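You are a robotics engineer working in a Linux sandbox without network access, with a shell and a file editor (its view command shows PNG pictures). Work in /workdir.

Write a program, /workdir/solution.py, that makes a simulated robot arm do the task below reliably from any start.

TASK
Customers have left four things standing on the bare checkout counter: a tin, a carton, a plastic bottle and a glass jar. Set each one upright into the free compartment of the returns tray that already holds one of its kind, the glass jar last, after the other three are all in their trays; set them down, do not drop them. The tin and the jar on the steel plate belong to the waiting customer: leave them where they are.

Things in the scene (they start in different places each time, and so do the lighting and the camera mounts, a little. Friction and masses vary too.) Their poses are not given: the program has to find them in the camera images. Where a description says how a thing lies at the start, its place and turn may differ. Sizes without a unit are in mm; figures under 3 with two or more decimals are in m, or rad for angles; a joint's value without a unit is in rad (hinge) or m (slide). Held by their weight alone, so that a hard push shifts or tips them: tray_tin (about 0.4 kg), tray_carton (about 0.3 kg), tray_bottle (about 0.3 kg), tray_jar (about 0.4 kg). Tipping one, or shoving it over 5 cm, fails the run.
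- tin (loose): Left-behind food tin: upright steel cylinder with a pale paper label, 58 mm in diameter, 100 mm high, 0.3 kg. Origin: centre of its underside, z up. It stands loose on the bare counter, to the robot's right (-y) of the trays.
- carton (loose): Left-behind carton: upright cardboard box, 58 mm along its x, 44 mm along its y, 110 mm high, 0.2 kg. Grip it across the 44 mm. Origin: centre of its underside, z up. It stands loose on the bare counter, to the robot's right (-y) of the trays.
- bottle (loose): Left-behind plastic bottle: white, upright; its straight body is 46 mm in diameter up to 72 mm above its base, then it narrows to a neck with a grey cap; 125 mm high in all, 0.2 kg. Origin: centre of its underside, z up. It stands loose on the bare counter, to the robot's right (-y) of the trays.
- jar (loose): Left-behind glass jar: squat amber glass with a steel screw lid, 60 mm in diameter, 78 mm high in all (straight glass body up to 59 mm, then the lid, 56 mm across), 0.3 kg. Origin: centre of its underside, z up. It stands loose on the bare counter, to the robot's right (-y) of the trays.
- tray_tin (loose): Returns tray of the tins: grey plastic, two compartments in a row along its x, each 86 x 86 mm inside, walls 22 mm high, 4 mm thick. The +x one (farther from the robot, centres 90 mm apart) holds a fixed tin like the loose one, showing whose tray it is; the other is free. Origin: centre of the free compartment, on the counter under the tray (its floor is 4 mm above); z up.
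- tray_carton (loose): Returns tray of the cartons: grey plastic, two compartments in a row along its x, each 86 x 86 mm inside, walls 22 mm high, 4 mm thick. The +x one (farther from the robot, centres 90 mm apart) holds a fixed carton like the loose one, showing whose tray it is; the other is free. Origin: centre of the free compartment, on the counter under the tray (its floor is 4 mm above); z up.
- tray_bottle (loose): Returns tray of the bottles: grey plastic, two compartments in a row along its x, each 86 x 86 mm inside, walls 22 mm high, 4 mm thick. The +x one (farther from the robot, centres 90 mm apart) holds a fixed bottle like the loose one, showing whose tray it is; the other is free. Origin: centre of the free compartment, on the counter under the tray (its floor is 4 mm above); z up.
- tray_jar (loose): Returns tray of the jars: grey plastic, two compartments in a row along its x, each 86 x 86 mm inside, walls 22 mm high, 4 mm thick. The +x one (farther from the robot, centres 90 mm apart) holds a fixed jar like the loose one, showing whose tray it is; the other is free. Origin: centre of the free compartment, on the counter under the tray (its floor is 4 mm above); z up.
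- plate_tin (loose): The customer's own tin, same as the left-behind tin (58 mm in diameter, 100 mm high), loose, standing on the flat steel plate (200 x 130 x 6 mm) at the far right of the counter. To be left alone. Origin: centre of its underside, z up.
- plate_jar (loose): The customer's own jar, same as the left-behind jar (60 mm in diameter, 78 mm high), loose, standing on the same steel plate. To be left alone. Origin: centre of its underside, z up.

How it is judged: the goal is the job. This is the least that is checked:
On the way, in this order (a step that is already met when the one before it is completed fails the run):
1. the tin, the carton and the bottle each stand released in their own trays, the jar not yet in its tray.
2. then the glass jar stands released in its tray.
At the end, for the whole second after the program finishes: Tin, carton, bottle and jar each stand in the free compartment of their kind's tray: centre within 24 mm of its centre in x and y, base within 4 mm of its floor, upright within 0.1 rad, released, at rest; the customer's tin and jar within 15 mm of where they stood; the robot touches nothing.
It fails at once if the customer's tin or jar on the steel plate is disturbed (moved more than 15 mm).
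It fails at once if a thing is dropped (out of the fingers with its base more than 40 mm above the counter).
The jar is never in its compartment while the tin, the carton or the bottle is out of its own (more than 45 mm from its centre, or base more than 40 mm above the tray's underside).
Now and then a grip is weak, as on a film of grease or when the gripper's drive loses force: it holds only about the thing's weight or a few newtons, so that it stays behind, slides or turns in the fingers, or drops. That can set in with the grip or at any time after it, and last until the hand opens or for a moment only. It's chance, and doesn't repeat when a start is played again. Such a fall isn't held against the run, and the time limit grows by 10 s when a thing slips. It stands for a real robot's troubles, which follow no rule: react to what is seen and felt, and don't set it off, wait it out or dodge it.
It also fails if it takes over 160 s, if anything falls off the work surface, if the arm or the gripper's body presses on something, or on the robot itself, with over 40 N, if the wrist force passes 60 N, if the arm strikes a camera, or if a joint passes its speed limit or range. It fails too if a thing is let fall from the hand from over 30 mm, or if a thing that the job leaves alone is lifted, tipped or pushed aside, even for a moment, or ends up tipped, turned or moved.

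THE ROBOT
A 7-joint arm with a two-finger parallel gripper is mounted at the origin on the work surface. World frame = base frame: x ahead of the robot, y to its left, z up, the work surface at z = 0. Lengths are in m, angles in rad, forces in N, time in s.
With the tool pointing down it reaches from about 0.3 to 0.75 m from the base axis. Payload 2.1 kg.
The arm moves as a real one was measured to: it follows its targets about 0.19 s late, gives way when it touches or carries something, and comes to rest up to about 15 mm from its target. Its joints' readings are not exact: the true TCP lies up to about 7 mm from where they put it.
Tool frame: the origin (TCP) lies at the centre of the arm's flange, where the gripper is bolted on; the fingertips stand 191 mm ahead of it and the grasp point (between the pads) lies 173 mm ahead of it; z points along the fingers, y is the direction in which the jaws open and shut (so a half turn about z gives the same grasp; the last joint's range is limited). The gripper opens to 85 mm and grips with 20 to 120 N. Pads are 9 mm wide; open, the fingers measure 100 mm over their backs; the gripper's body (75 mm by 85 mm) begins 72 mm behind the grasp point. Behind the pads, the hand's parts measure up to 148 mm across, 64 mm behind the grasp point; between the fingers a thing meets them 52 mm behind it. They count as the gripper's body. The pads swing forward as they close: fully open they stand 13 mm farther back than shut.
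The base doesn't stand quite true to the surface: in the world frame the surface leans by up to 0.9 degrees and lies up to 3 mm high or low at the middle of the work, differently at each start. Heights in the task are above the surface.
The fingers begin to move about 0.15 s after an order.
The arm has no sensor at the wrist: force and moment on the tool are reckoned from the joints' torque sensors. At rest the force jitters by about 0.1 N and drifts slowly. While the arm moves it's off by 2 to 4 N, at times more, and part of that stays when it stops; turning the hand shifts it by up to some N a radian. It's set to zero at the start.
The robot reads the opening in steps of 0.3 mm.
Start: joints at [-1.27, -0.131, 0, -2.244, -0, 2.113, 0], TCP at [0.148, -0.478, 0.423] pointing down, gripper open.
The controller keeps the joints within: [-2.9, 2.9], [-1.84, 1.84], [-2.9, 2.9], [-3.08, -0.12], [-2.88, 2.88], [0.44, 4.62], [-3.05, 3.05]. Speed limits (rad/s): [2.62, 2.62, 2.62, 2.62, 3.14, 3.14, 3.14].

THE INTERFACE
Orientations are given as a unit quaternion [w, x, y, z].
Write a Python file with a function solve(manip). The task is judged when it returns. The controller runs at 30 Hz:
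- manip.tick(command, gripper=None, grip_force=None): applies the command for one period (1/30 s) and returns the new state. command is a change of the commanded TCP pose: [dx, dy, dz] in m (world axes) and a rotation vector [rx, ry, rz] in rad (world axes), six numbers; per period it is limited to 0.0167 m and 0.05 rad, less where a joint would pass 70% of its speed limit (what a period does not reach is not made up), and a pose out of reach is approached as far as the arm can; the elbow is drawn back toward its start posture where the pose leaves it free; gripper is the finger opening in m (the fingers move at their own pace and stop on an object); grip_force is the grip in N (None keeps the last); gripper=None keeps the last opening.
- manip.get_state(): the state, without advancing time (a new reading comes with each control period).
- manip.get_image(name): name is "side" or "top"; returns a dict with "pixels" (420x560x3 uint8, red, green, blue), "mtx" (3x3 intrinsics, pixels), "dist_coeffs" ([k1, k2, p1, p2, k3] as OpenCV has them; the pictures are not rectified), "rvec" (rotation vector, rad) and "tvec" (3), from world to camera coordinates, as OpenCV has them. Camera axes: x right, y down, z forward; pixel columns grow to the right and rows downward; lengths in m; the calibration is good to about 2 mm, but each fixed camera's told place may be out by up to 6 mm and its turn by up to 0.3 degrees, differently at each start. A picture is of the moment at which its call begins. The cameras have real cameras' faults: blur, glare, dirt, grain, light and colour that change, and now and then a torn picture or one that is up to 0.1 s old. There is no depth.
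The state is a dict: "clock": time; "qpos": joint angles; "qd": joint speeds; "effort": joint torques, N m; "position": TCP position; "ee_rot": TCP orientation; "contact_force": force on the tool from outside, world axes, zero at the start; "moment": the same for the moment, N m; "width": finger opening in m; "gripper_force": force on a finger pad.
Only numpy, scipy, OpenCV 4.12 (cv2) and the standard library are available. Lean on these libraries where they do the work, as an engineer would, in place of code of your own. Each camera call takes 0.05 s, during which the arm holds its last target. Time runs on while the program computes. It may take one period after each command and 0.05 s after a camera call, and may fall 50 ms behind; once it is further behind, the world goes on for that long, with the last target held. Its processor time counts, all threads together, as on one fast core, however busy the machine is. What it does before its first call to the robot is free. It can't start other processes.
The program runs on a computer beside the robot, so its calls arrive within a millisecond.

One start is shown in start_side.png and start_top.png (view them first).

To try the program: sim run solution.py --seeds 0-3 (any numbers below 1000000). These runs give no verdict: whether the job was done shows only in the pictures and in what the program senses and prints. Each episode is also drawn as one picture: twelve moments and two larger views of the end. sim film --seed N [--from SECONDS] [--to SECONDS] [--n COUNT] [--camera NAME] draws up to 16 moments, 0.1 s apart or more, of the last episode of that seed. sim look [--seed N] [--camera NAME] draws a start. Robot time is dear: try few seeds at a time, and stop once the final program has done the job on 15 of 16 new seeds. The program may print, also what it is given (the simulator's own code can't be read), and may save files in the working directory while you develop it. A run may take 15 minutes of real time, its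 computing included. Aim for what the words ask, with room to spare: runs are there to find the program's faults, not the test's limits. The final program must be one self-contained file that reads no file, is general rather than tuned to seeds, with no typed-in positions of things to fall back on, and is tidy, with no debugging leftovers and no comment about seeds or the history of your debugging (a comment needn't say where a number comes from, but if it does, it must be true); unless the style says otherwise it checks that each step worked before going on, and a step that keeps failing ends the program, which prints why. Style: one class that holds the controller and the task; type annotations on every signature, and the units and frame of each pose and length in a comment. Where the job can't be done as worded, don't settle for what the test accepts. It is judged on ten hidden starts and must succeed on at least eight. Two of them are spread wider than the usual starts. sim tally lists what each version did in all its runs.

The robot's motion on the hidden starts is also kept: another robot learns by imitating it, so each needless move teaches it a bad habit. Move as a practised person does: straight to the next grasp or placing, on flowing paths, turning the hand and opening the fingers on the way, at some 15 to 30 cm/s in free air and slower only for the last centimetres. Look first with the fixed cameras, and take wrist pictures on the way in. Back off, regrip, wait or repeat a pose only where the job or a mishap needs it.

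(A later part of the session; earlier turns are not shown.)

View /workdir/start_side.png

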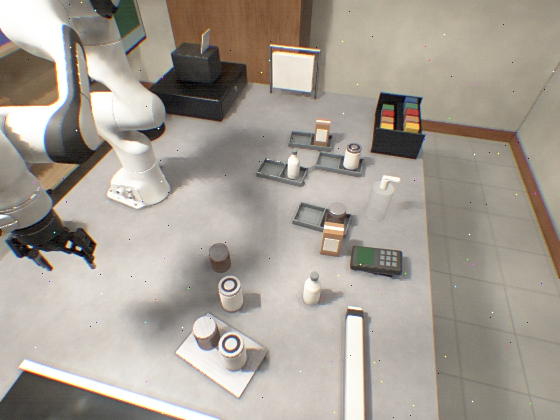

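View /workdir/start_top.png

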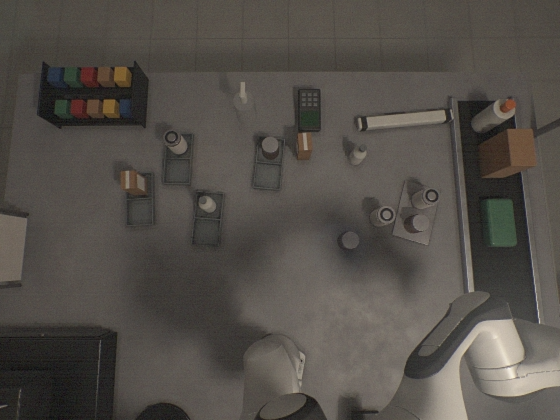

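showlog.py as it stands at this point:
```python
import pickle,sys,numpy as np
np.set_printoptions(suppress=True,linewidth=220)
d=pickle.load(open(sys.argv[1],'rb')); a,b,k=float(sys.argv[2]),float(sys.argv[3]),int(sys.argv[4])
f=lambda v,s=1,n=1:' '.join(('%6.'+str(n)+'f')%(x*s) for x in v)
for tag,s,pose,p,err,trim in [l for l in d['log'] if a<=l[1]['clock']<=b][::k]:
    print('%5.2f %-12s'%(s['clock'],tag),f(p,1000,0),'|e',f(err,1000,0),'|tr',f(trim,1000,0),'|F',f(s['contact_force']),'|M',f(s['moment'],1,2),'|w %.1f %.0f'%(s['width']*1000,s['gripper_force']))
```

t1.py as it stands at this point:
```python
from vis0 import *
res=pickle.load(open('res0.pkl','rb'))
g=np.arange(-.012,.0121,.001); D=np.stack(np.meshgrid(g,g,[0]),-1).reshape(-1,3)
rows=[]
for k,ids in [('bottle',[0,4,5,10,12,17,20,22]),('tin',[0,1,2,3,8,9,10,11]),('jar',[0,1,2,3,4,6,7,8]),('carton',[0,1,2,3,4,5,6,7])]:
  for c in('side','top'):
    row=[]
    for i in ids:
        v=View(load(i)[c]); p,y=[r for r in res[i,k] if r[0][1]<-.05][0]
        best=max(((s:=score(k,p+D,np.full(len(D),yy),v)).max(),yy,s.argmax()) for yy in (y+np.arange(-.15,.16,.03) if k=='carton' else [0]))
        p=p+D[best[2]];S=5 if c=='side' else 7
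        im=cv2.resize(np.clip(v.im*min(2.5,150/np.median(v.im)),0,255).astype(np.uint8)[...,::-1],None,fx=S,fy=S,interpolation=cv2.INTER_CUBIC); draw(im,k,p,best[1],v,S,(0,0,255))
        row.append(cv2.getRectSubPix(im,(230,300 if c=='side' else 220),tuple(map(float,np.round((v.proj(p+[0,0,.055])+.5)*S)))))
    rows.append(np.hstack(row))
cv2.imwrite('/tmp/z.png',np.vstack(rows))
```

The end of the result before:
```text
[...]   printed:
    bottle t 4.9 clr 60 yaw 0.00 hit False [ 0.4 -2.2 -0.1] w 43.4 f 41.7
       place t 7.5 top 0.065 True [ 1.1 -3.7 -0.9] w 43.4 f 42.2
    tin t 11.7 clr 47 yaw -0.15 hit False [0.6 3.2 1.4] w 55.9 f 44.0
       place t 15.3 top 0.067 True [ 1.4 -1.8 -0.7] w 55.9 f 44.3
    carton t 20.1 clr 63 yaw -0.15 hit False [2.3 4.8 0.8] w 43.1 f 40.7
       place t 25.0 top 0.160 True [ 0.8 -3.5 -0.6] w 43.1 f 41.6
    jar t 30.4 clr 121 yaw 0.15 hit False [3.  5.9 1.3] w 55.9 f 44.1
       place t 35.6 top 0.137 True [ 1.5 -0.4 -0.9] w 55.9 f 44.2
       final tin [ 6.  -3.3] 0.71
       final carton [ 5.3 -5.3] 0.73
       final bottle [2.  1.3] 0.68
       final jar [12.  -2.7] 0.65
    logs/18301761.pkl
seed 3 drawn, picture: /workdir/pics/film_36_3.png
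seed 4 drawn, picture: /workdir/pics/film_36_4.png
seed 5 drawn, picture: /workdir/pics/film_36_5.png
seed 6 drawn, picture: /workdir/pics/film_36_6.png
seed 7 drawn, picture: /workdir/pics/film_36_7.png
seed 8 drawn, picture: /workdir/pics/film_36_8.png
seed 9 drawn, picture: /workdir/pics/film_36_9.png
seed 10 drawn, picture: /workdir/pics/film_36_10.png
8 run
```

```bash
cd /workdir; python3 showlog.py logs/18267933.pkl 22.2 25 2; echo; python3 showlog.py logs/18159701.pkl 30.6 35.8 3; echo;  python3 showlog.py logs/18277440.pkl 28.2 33.3 4 | cut -c1-42,125-
```

```bash
cd /workdir; cat > showpics.py <<'E'
import pickle,sys,numpy as np,cv2
from scipy.spatial.transform import Rotation as R
ims=[]
for a in sys.argv[1:]:
    f,key=a.split(':'); d=pickle.load(open('logs/%s.pkl'%f,'rb'))
    for n,s,S,T in [p for p in d['pics'] if key in p[0]][:4]:
        g=s['position']+R.from_quat(s['ee_rot'],scalar_first=True).apply([0,0,.173])
        u=cv2.projectPoints(g[None],S['rvec'],S['tvec'],S['mtx'],None)[0].ravel()
        im=cv2.resize(cv2.getRectSubPix(np.ascontiguousarray(S['pixels'][...,::-1]),(75,75),tuple(u)),None,fx=5,fy=5,interpolation=cv2.INTER_CUBIC); cv2.putText(im,f[-4:]+' '+n,(5,20),0,.6,(0,0,255),2); ims.append(im)
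while len(ims)%5: ims.append(ims[0]*0)
cv2.imwrite('/tmp/z.png',np.vstack([np.hstack(ims[j:j+5]) for j in range(0,len(ims),5)]))
E
python3 showpics.py 18267933:tin 18267933:lost 18159701:jar 18277440:jar 18301761:jar 18277440:bottle 18283228:tin 18140625:carton
```

View /tmp/z.png

```text
22.23 tin reach       463   -288    151 |e      2     -5     -2      7     10     -2 |tr     -0     -3     -1     16      9      8 |F   -0.8    2.2   -1.7 |M  -0.17  -0.12  -0.09 |w 85.1 0
22.29 tin reach       463   -306    150 |e      2     -3     -2      7      9      0 |tr      0     -2     -2     16      9     10 |F   -0.5    0.9   -1.4 |M  -0.27  -0.13  -0.10 |w 85.1 0
22.36 tin reach       461   -320    146 |e      3     -0     -3      9      9      2 |tr      1      2     -3     19     10     13 |F   -1.0    0.4   -0.9 |M  -0.39  -0.14  -0.11 |w 85.1 0
22.43 tin reach       459   -329    140 |e      5      3     -3      8      5      4 |tr      4      6     -3     18      5     15 |F   -1.4    0.3   -0.5 |M  -0.37  -0.04  -0.13 |w 85.1 0
22.49 tin reach       458   -330    131 |e      7      4     -2      2     -4      3 |tr      6      7     -2     11     -5     14 |F   -1.0    0.2   -0.2 |M  -0.22   0.10  -0.12 |w 85.1 0
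22.56 tin reach       459   -328    122 |e      7      2     -1     -5    -11      0 |tr      7      5     -1      3    -15     11 |F   -1.3    0.1   -0.9 |M  -0.09   0.06   0.00 |w 85.1 0
22.62 tin reach       464   -325    113 |e      3     -1     -0     -5    -12     -4 |tr      3      1     -0      2    -16      6 |F   -1.1    1.0   -0.1 |M   0.00  -0.01   0.02 |w 85.1 0
22.69 tin reach       469   -322    104 |e     -2     -4     -0     -1     -6     -9 |tr     -4     -3     -0      7    -10     -1 |F   -0.5    2.2   -1.2 |M  -0.04  -0.18  -0.02 |w 85.1 0
22.76 tin reach       470   -322     96 |e     -5     -5     -0      2     -3    -11 |tr     -8     -5     -0     11     -6     -4 |F   -0.0    3.1   -0.1 |M   0.01  -0.09  -0.08 |w 85.1 0
22.82 tin reach       467   -323     88 |e     -4     -5     -0      2     -5     -8 |tr     -7     -5      0     11     -9     -1 |F   -0.5    1.8   -0.6 |M   0.03  -0.05  -0.01 |w 85.1 0
22.89 tin reach       463   -326     82 |e     -0     -3      0     -0    -10     -2 |tr     -2     -2      1      8    -16      6 |F   -1.5    2.6   -1.9 |M  -0.14  -0.06  -0.09 |w 85.1 0
22.96 tin reach       460   -330     77 |e      4      1      0     -2    -13      2 |tr      3      2      1      6    -20     10 |F   -2.4    1.5   -2.2 |M  -0.20  -0.04  -0.04 |w 85.1 0
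23.02 tin reach       459   -332     74 |e      6      4     -0     -2    -11      2 |tr      6      6      0      6    -18     11 |F   -2.6    1.7   -1.0 |M  -0.22   0.02  -0.08 |w 85.1 0
23.09 tin reach       462   -331     72 |e      5      4     -1     -1     -7      1 |tr      5      7     -1      7    -14     10 |F   -1.9    0.8   -0.7 |M  -0.17  -0.01  -0.05 |w 85.1 0
23.16 tin reach       465   -327     70 |e      2      2     -1     -1     -3     -5 |tr      1      4     -2      7    -10      3 |F   -1.3    1.3   -1.7 |M  -0.16  -0.12  -0.03 |w 85.1 0
23.23 tin reach       467   -323     69 |e     -1     -3     -1     -4     -2    -13 |tr     -2     -1     -2      3     -9     -7 |F   -1.7    3.7   -1.8 |M  -0.14  -0.19  -0.08 |w 85.1 0
23.29 tin reach       468   -321     69 |e     -3     -6     -1     -6     -2    -17 |tr     -4     -5     -1      0     -9    -14 |F   -0.3    3.6   -0.9 |M  -0.04  -0.09  -0.11 |w 85.1 0
23.46 tin close       464   -327     69 |e     -3     -6     -1     -7     -2    -16 |tr     -5     -6     -1     -1     -9    -15 |F   -0.6    2.7   -1.7 |M  -0.22  -0.07  -0.18 |w 85.1 0
23.52 tin close       462   -331     69 |e      2      2     -1     -7     -0      2 |tr     -5     -6     -1     -1     -9    -15 |F   -0.4    0.9   -1.1 |M  -0.16   0.00  -0.08 |w 85.1 0
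23.59 tin close       460   -333     69 |e      4      5     -1     -7      0      8 |tr     -5     -6     -1     -1     -9    -15 |F   -0.9    1.0   -1.4 |M  -0.18  -0.03  -0.07 |w 83.7 0
23.66 tin close       460   -334     68 |e      5      6     -0     -7      1     11 |tr     -5     -6     -1     -1     -9    -15 |F   -1.1    1.0   -1.2 |M  -0.14  -0.02  -0.03 |w 74.2 0
23.73 tin close       460   -333     68 |e      5      6     -0     -9      2     12 |tr     -5     -6     -1     -1     -9    -15 |F   -1.1    1.2   -1.5 |M  -0.15  -0.06  -0.03 |w 64.2 0
23.79 tin close       461   -333     69 |e      4      5     -0    -10      3     11 |tr     -5     -6     -1     -1     -9    -15 |F   -0.5    0.2   -4.6 |M  -0.40  -0.33   0.03 |w 55.9 44
23.86 tin close       462   -332     69 |e      3      6     -1     -9      6     10 |tr     -5     -6     -1     -1     -9    -15 |F   -2.3    1.1   -3.6 |M  -0.11  -0.04   0.06 |w 55.9 44
24.02 tin carry       462   -333     68 |e      3      5     -1    -10      6      9 |tr      3      7     -1     -5      1     17 |F   -1.7    0.3    0.7 |M  -0.20   0.17  -0.01 |w 49.2 46
24.09 tin carry       462   -333     68 |e      2      6     -0     -8      9      8 |tr      3      7     -1     -5      1     17 |F   -3.6   -1.2    2.2 |M  -0.32   0.37  -0.00 |w 49.2 46
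24.16 tin carry       463   -331     68 |e      2      5     -0     -6      7      1 |tr      3      7     -1     -5      1     17 |F   -2.7   -0.2    1.9 |M  -0.68   0.04  -0.09 |w 49.2 46
24.32 tin carry       469   -323     68 |e      0      2     -0     -3      4     -8 |tr      3      7     -1     -5      1     17 |F   -1.3    1.5    2.0 |M  -0.47  -0.04  -0.12 |w 49.2 46
24.39 tin carry       470   -322     68 |e     -5     -5     -0     -3      3    -19 |tr      3      7     -1     -5      1     17 |F   -1.1    0.8    1.6 |M  -0.48  -0.05  -0.10 |w 49.2 46
24.46 tin carry       470   -321     68 |e     -5     -6     -0     -2      3    -21 |tr      3      7     -1     -5      1     17 |F   -1.0    1.2    1.8 |M  -0.53  -0.02  -0.17 |w 49.2 46
24.62 tin carry       470   -321     68 |e     -5     -6     -0     -1      2    -22 |tr      3      7     -1     -5      1     17 |F   -0.8    1.1    1.8 |M  -0.40  -0.12  -0.14 |w 49.2 46
24.69 tin carry       470   -321     68 |e     -5     -6     -0     -2      2    -22 |tr      3      7     -1     -5      1     17 |F   -0.8    1.1    2.1 |M  -0.40  -0.09  -0.15 |w 49.2 46
24.86 tin carry       470   -321     68 |e     -5     -6     -0     -1      2    -22 |tr      3      7     -1     -5      1     17 |F   -0.8    1.1    2.1 |M  -0.39  -0.09  -0.14 |w 49.2 46
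24.93 tin carry       470   -321     68 |e     -5     -6     -0     -2      2    -22 |tr      3      7     -1     -5      1     17 |F   -1.0    1.2    2.1 |M  -0.39  -0.11  -0.13 |w 49.2 46
24.99 tin carry       470   -321     68 |e     -5     -6     -0     -2      2    -22 |tr      3      7     -1     -5      1     17 |F   -1.0    1.2    2.1 |M  -0.41  -0.10  -0.13 |w 49.2 46

30.61 jar reach       631   -204    114 |e      7      3     -0      1     -7      6 |tr      7      8      0     15     -9     14 |F   -0.6   -5.9    0.9 |M  -1.23   0.33   0.63 |w 85.1 0
30.71 jar reach       634   -206     99 |e      5      5      3      2     -7      4 |tr      6     12      4     16     -9     12 |F   -1.3   -3.8   -0.1 |M  -0.81   0.52   0.55 |w 85.1 0
30.81 jar reach       637   -198     87 |e      3     -0      3     -1     -8     -4 |tr      3      5      5     13    -11      2 |F   -0.4   -3.4    1.1 |M  -0.94   0.46   0.68 |w 85.1 0
30.91 jar reach       639   -193     78 |e     -0     -8     -0     -5     -7    -15 |tr     -0     -4      1      8    -10    -11 |F    0.7   -2.1   -0.7 |M  -0.98  -0.16   0.46 |w 85.1 0
31.01 jar reach       639   -196     69 |e     -1     -7     -4     -2     -4    -15 |tr     -2     -5     -4     11     -7    -13 |F    0.6   -2.0    1.0 |M  -0.65   0.02   0.36 |w 85.1 0
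31.11 jar reach       637   -203     59 |e      0     -1     -4      0     -4     -6 |tr      0      3     -4     14     -8     -4 |F   -1.5   -4.7    1.1 |M  -1.16   0.63   0.81 |w 85.1 0
31.21 jar reach       635   -206     50 |e      3      4     -1      0     -7      2 |tr      3      9     -0     14    -12      5 |F   -1.4   -3.6    0.2 |M  -0.70   0.53   0.49 |w 85.1 0
31.31 jar reach       636   -202     44 |e      3      2      2     -3     -7      0 |tr      3      7      3      9    -13      4 |F   -1.0   -3.8    0.3 |M  -0.88   0.53   0.63 |w 85.1 0
31.41 jar reach       639   -196     44 |e      0     -4      2     -8     -5     -8 |tr      1     -1      4      3    -11     -6 |F   -0.1   -2.1   -1.4 |M  -1.01  -0.02   0.51 |w 85.1 0
31.51 jar reach       640   -195     45 |e     -2     -7      1     -9     -1    -11 |tr     -2     -5      2      0     -7    -11 |F   -0.4   -2.9   -0.9 |M  -1.14   0.07   0.60 |w 85.1 0
31.71 jar close       638   -202     45 |e      0     -1      1     -9     -1     -1 |tr     -2     -5      2      0     -7    -11 |F   -0.9   -3.2   -0.3 |M  -0.93   0.29   0.54 |w 85.1 0
31.81 jar close       637   -204     45 |e      1      2      1     -9     -0      3 |tr     -2     -5      2      0     -7    -11 |F   -1.3   -3.5    0.1 |M  -0.96   0.48   0.65 |w 79.0 0
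31.91 jar close       637   -205     45 |e      1      3      1     -9     -0      5 |tr     -2     -5      2      0     -7    -11 |F   -2.1   -1.6    0.1 |M  -0.29   0.64   0.56 |w 64.2 0
32.01 jar close       638   -205     47 |e      1      3     -0     -9      1      4 |tr     -2     -5      2      0     -7    -11 |F   -0.3   -3.4   -1.0 |M  -1.04   0.22   0.56 |w 57.0 44
32.21 jar carry       638   -204     46 |e      0      3     -1     -8      3      4 |tr      1      7     -0      1     -2      7 |F   -0.8   -3.4   -1.2 |M  -0.93   0.45   0.62 |w 57.0 44
32.31 jar carry       638   -203     46 |e      0      2     -0    -10      2      2 |tr      1      6      0     -1     -3      5 |F   -1.3   -4.5   -1.9 |M  -1.25   0.44   0.68 |w 57.0 44
32.41 jar carry       639   -198     46 |e     -1     -2      0    -10      1     -6 |tr     -0      1      1     -3     -4     -5 |F   -1.1   -4.0    1.6 |M  -1.42   0.48   0.76 |w 57.0 45
32.51 jar carry       640   -196     46 |e     -2     -5      0    -10      1     -8 |tr     -2     -3      1     -4     -4     -8 |F   -1.2   -2.8   -1.1 |M  -0.82   0.64   0.73 |w 57.0 45
32.61 jar carry       640   -198     47 |e     -2     -5      4     -9      2     -5 |tr     -2     -3      5     -3     -3     -5 |F   -1.2   -3.1   -2.5 |M  -0.92   0.55   0.67 |w 57.0 44
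32.71 jar carry       642   -201     55 |e     -3     -2      8     -5      8     -3 |tr     -4      1     11      1      5     -3 |F   -0.8   -3.6   -4.0 |M  -1.13   0.23   0.58 |w 57.0 44
32.81 jar carry       641   -201     69 |e     -3      0      9     -4     11     -3 |tr     -5      3     13      2     10     -3 |F    0.1   -3.4   -3.3 |M  -0.89   0.09   0.35 |w 57.0 44
32.91 jar carry       641   -195     88 |e     -3     -1      4     -8      6     -2 |tr     -4      2      8     -3      4     -3 |F    0.9   -3.7   -2.7 |M  -0.92  -0.25   0.18 |w 57.0 44
33.01 jar carry       643   -183    110 |e     -6     -1     -2    -11      7     -2 |tr     -8      1      1     -8      6     -3 |F    0.5   -3.6   -0.7 |M  -0.82   0.10   0.34 |w 57.0 44
33.11 jar carry       643   -165    128 |e    -10     -0     -4     -8     13     -3 |tr    -14      2     -2     -5     15     -4 |F    0.9   -4.4   -1.1 |M  -1.20  -0.05   0.49 |w 57.0 44
33.21 jar carry       637   -143    142 |e     -9     -2      0     -7     11     -5 |tr    -15     -0      3     -5     14     -6 |F    0.1   -3.9   -3.4 |M  -1.39  -0.08   0.58 |w 57.0 44
33.31 jar carry       630   -120    157 |e     -5     -6      5    -10      1     -6 |tr    -10     -5      9     -9      2     -8 |F   -0.4   -2.2   -4.7 |M  -1.01  -0.05   0.43 |w 57.0 44
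33.41 jar carry       627   -101    177 |e     -4     -6      5    -10     -2     -6 |tr     -9     -7     10    -11     -2     -9 |F   -0.5   -2.3   -2.6 |M  -0.74   0.09   0.36 |w 57.0 44
33.51 jar carry       625    -84    198 |e     -5     -4      1     -8      6     -4 |tr    -11     -4      5     -9      8     -7 |F    0.1   -4.6   -0.4 |M  -1.27   0.06   0.55 |w 57.0 44
33.61 jar carry       621    -62    211 |e     -6     -2     -4     -8     13     -2 |tr    -12     -1     -2    -10     17     -5 |F    0.2   -4.9    0.3 |M  -1.30   0.09   0.54 |w 57.0 45
33.71 jar carry       614    -35    212 |e     -4     -2     -5    -10     10     -2 |tr    -11     -2     -3    -13     15     -5 |F   -0.5   -4.3   -0.4 |M  -1.14   0.30   0.61 |w 57.0 44
33.81 jar carry       606     -5    206 |e     -0     -5      0    -10     -6     -4 |tr     -6     -7      3    -15     -3     -8 |F   -0.2   -3.1   -2.8 |M  -0.97  -0.02   0.43 |w 57.0 44
33.91 jar carry       600     23    201 |e      3     -8      6     -8    -21     -6 |tr     -2    -11     11    -13    -23    -11 |F   -0.7   -2.1   -2.7 |M  -0.63   0.31   0.46 |w 57.0 44
34.01 jar carry       598     48    202 |e      1     -7      7     -6    -19     -5 |tr     -4    -10     12    -11    -24    -10 |F   -0.8   -2.4   -1.7 |M  -0.67   0.42   0.55 |w 57.0 44
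34.11 jar carry       596     71    207 |e     -1     -3      2     -6     -8     -3 |tr     -7     -6      7    -12    -12     -8 |F    0.8   -3.8   -1.8 |M  -1.13  -0.18   0.41 |w 57.0 44
34.21 jar carry       590     96    210 |e     -1     -1     -3     -7     -4     -1 |tr     -7     -4      0    -14     -7     -6 |F   -0.6   -3.3   -1.4 |M  -0.95   0.15   0.48 |w 57.0 44
34.31 jar carry       582    125    207 |e      2     -2     -4     -6     -8     -2 |tr     -3     -5     -1    -13    -12     -7 |F   -1.2   -3.0   -1.7 |M  -0.94   0.44   0.65 |w 57.0 44
34.41 jar carry       574    153    202 |e      6     -4     -1     -3    -10     -4 |tr      2     -8      2    -10    -16    -10 |F   -0.6   -3.1   -3.6 |M  -1.20  -0.08   0.50 |w 57.0 44
34.51 jar carry       569    179    198 |e      7     -5      1     -2     -8     -4 |tr      4     -9      5     -8    -14    -11 |F   -0.9   -2.5   -1.1 |M  -0.79   0.44   0.60 |w 57.0 44
34.61 jar carry       565    200    195 |e      8     -1      2     -2     -6     -3 |tr      6     -5      7     -9    -13    -10 |F   -1.1   -2.3   -1.5 |M  -0.70   0.38   0.50 |w 57.0 44
34.71 jar carry       562    221    190 |e      7      3      1     -1     -5     -2 |tr      5      0      5     -8    -12     -8 |F   -0.9   -2.5   -1.1 |M  -0.75   0.33   0.46 |w 57.0 44
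34.81 jar carry       561    241    178 |e      5      4     -3     -2     -1     -1 |tr      4      1     -0     -9     -8     -7 |F   -0.8   -2.7    0.3 |M  -0.63   0.53   0.54 |w 57.0 44
34.91 jar carry       558    261    158 |e      5      1     -5     -2      0     -1 |tr      4     -2     -3    -10     -6     -8 |F    0.2   -1.9   -0.4 |M  -0.60   0.12   0.35 |w 57.0 44
35.01 jar carry       553    277    133 |e      6     -1     -2     -2     -4     -3 |tr      6     -4      1     -9    -11    -10 |F   -0.6   -1.2   -2.4 |M  -0.59   0.25   0.43 |w 57.0 44
35.11 jar carry       551    285    110 |e      8      0      5     -1    -11     -4 |tr      9     -3      9     -9    -21    -12 |F   -0.1   -1.7   -3.6 |M  -0.71   0.01   0.34 |w 57.0 44
35.21 jar carry       553    286     97 |e      6      2      8     -0    -13     -2 |tr      8     -1     13     -8    -25     -9 |F   -1.0   -2.8   -4.0 |M  -0.94   0.29   0.57 |w 57.0 44
35.31 jar carry       556    286     92 |e      3      3      4     -0     -9      1 |tr      4      1     10     -7    -21     -6 |F   -0.1   -2.5   -2.5 |M  -0.69   0.19   0.41 |w 57.0 44
35.41 jar carry       558    286     90 |e      0      3     -3     -1     -4      3 |tr      1      2      1     -8    -15     -4 |F   -0.3   -2.8   -1.2 |M  -0.75   0.26   0.44 |w 57.0 44
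35.51 jar carry       557    288     86 |e      0      2     -7     -0     -3      1 |tr      1      0     -4     -8    -14     -6 |F   -0.6   -2.1   -0.0 |M  -0.41   0.43   0.39 |w 57.0 44
35.71 jar open        556    290     69 |e      2     -1     14      1     -6     -2 |tr      1      0      4     -8    -14     -6 |F   -0.8   -1.8   -2.8 |M  -0.36   0.49   0.45 |w 57.0 44

28.21 jar close       555   -258     46 |e     4 |F   -2.0    0.3    1.3 |M   0.10   0.22   0.10 |w 85.1 0
28.34 jar close       554   -258     46 |e     4 |F   -1.7    0.5    0.9 |M   0.11   0.21   0.11 |w 69.2 0
28.48 jar close       556   -258     47 |e     4 |F   -2.1   -0.1   -1.0 |M   0.03   0.24   0.10 |w 58.1 46
28.71 jar carry       555   -258     46 |e    10 |F   -2.6    1.6    3.4 |M   0.14   0.48   0.16 |w 58.1 46
28.84 jar carry       555   -258     46 |e     5 |F   -1.9    1.5    2.2 |M   0.15   0.37   0.18 |w 58.1 46
28.98 jar carry       556   -257     46 |e    -2 |F   -2.1    1.4   -1.5 |M   0.16   0.30   0.17 |w 58.1 46
29.11 jar carry       556   -258     49 |e    -3 |F   -1.0    1.4   -4.0 |M   0.16   0.21   0.10 |w 58.1 46
29.24 jar carry       558   -259     61 |e    -3 |F   -2.9   -0.6   -4.6 |M  -0.11   0.42   0.12 |w 58.1 46
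29.38 jar carry       558   -252     86 |e    -2 |F   -1.5    0.4   -3.0 |M   0.06   0.30   0.15 |w 58.1 46
29.51 jar carry       558   -236    113 |e    -1 |F   -1.4   -0.3   -1.0 |M  -0.05   0.22   0.15 |w 58.1 46
29.64 jar carry       550   -205    128 |e    -2 |F   -2.7   -1.0   -2.4 |M  -0.13   0.36   0.11 |w 58.1 46
29.77 jar carry       539   -168    142 |e    -7 |F   -3.0    2.0   -2.8 |M   0.30   0.39   0.17 |w 58.1 46
29.91 jar carry       534   -140    167 |e   -10 |F   -0.9    0.8   -2.8 |M   0.12   0.16   0.05 |w 58.1 46
30.04 jar carry       529   -117    194 |e    -5 |F   -1.5    0.2   -1.4 |M  -0.04   0.26   0.13 |w 58.1 46
30.18 jar carry       521    -85    206 |e    -3 |F   -2.1    0.1   -0.1 |M   0.08   0.27   0.15 |w 58.1 46
30.31 jar carry       513    -44    205 |e    -9 |F   -2.5    1.1   -2.7 |M   0.12   0.37   0.12 |w 58.1 46
30.44 jar carry       508     -8    203 |e   -13 |F   -2.4    2.4   -2.3 |M   0.31   0.31   0.17 |w 58.1 46
30.57 jar carry       506     20    206 |e   -10 |F   -1.6   -0.2   -1.7 |M   0.03   0.23   0.11 |w 58.1 46
30.71 jar carry       502     54    207 |e    -9 |F   -1.2   -0.7   -2.0 |M  -0.05   0.18   0.07 |w 58.1 46
30.84 jar carry       494     96    205 |e   -14 |F   -0.9    0.8   -2.3 |M   0.16   0.15   0.05 |w 58.1 46
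30.98 jar carry       488    132    202 |e   -16 |F   -2.9    1.2   -2.5 |M   0.19   0.36   0.10 |w 58.1 46
31.11 jar carry       488    161    200 |e   -11 |F   -1.9   -0.4   -3.0 |M  -0.03   0.30   0.08 |w 58.1 46
31.24 jar carry       493    196    200 |e    -5 |F   -2.4   -0.7   -1.6 |M  -0.04   0.28   0.13 |w 58.1 46
31.38 jar carry       494    237    194 |e    -9 |F   -2.3    1.1   -2.5 |M   0.07   0.42   0.14 |w 54.5 46
31.51 jar carry       490    272    183 |e   -12 |F   -2.4    0.8   -2.4 |M   0.12   0.35   0.06 |w 54.5 46
31.64 jar carry       493    299    170 |e   -10 |F   -2.2    1.7   -1.2 |M   0.28   0.26   0.16 |w 54.5 46
31.77 jar carry       500    330    156 |e    -8 |F   -1.8   -1.1   -2.5 |M  -0.09   0.27   0.08 |w 54.5 46
31.91 jar carry       502    365    140 |e    -8 |F   -1.7    0.4   -2.1 |M   0.07   0.24   0.07 |w 54.5 46
32.04 jar carry       502    396    123 |e   -11 |F   -2.7    3.6   -1.7 |M   0.51   0.32   0.18 |w 54.5 46
32.17 jar carry       506    409    107 |e   -11 |F   -3.0    3.0   -2.6 |M   0.40   0.37   0.19 |w 54.5 46
32.31 jar carry       513    410     95 |e    -5 |F   -2.1    2.5   -2.6 |M   0.34   0.28   0.22 |w 54.5 46
32.44 jar carry       515    408     85 |e     2 |F   -1.2    1.7   -2.9 |M   0.24   0.21   0.19 |w 54.5 46
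32.58 jar carry       513    411     78 |e    -2 |F   -2.8    1.1   -1.7 |M   0.22   0.34   0.17 |w 54.5 46
32.71 jar carry       511    413     72 |e   -10 |F   -1.9    1.4   -2.1 |M   0.25   0.27   0.10 |w 54.5 46
32.84 jar carry       513    410     67 |e    -8 |F   -2.2    0.3   -2.9 |M   0.08   0.35   0.11 |w 54.5 46
32.98 jar carry       516    408     63 |e    -1 |F   -2.4   -0.0    2.4 |M   0.01   0.47   0.12 |w 54.5 47
33.21 jar open        515    412     62 |e     1 |F   -1.1    0.5    3.1 |M   0.08  -0.13   0.09 |w 54.5 46
```

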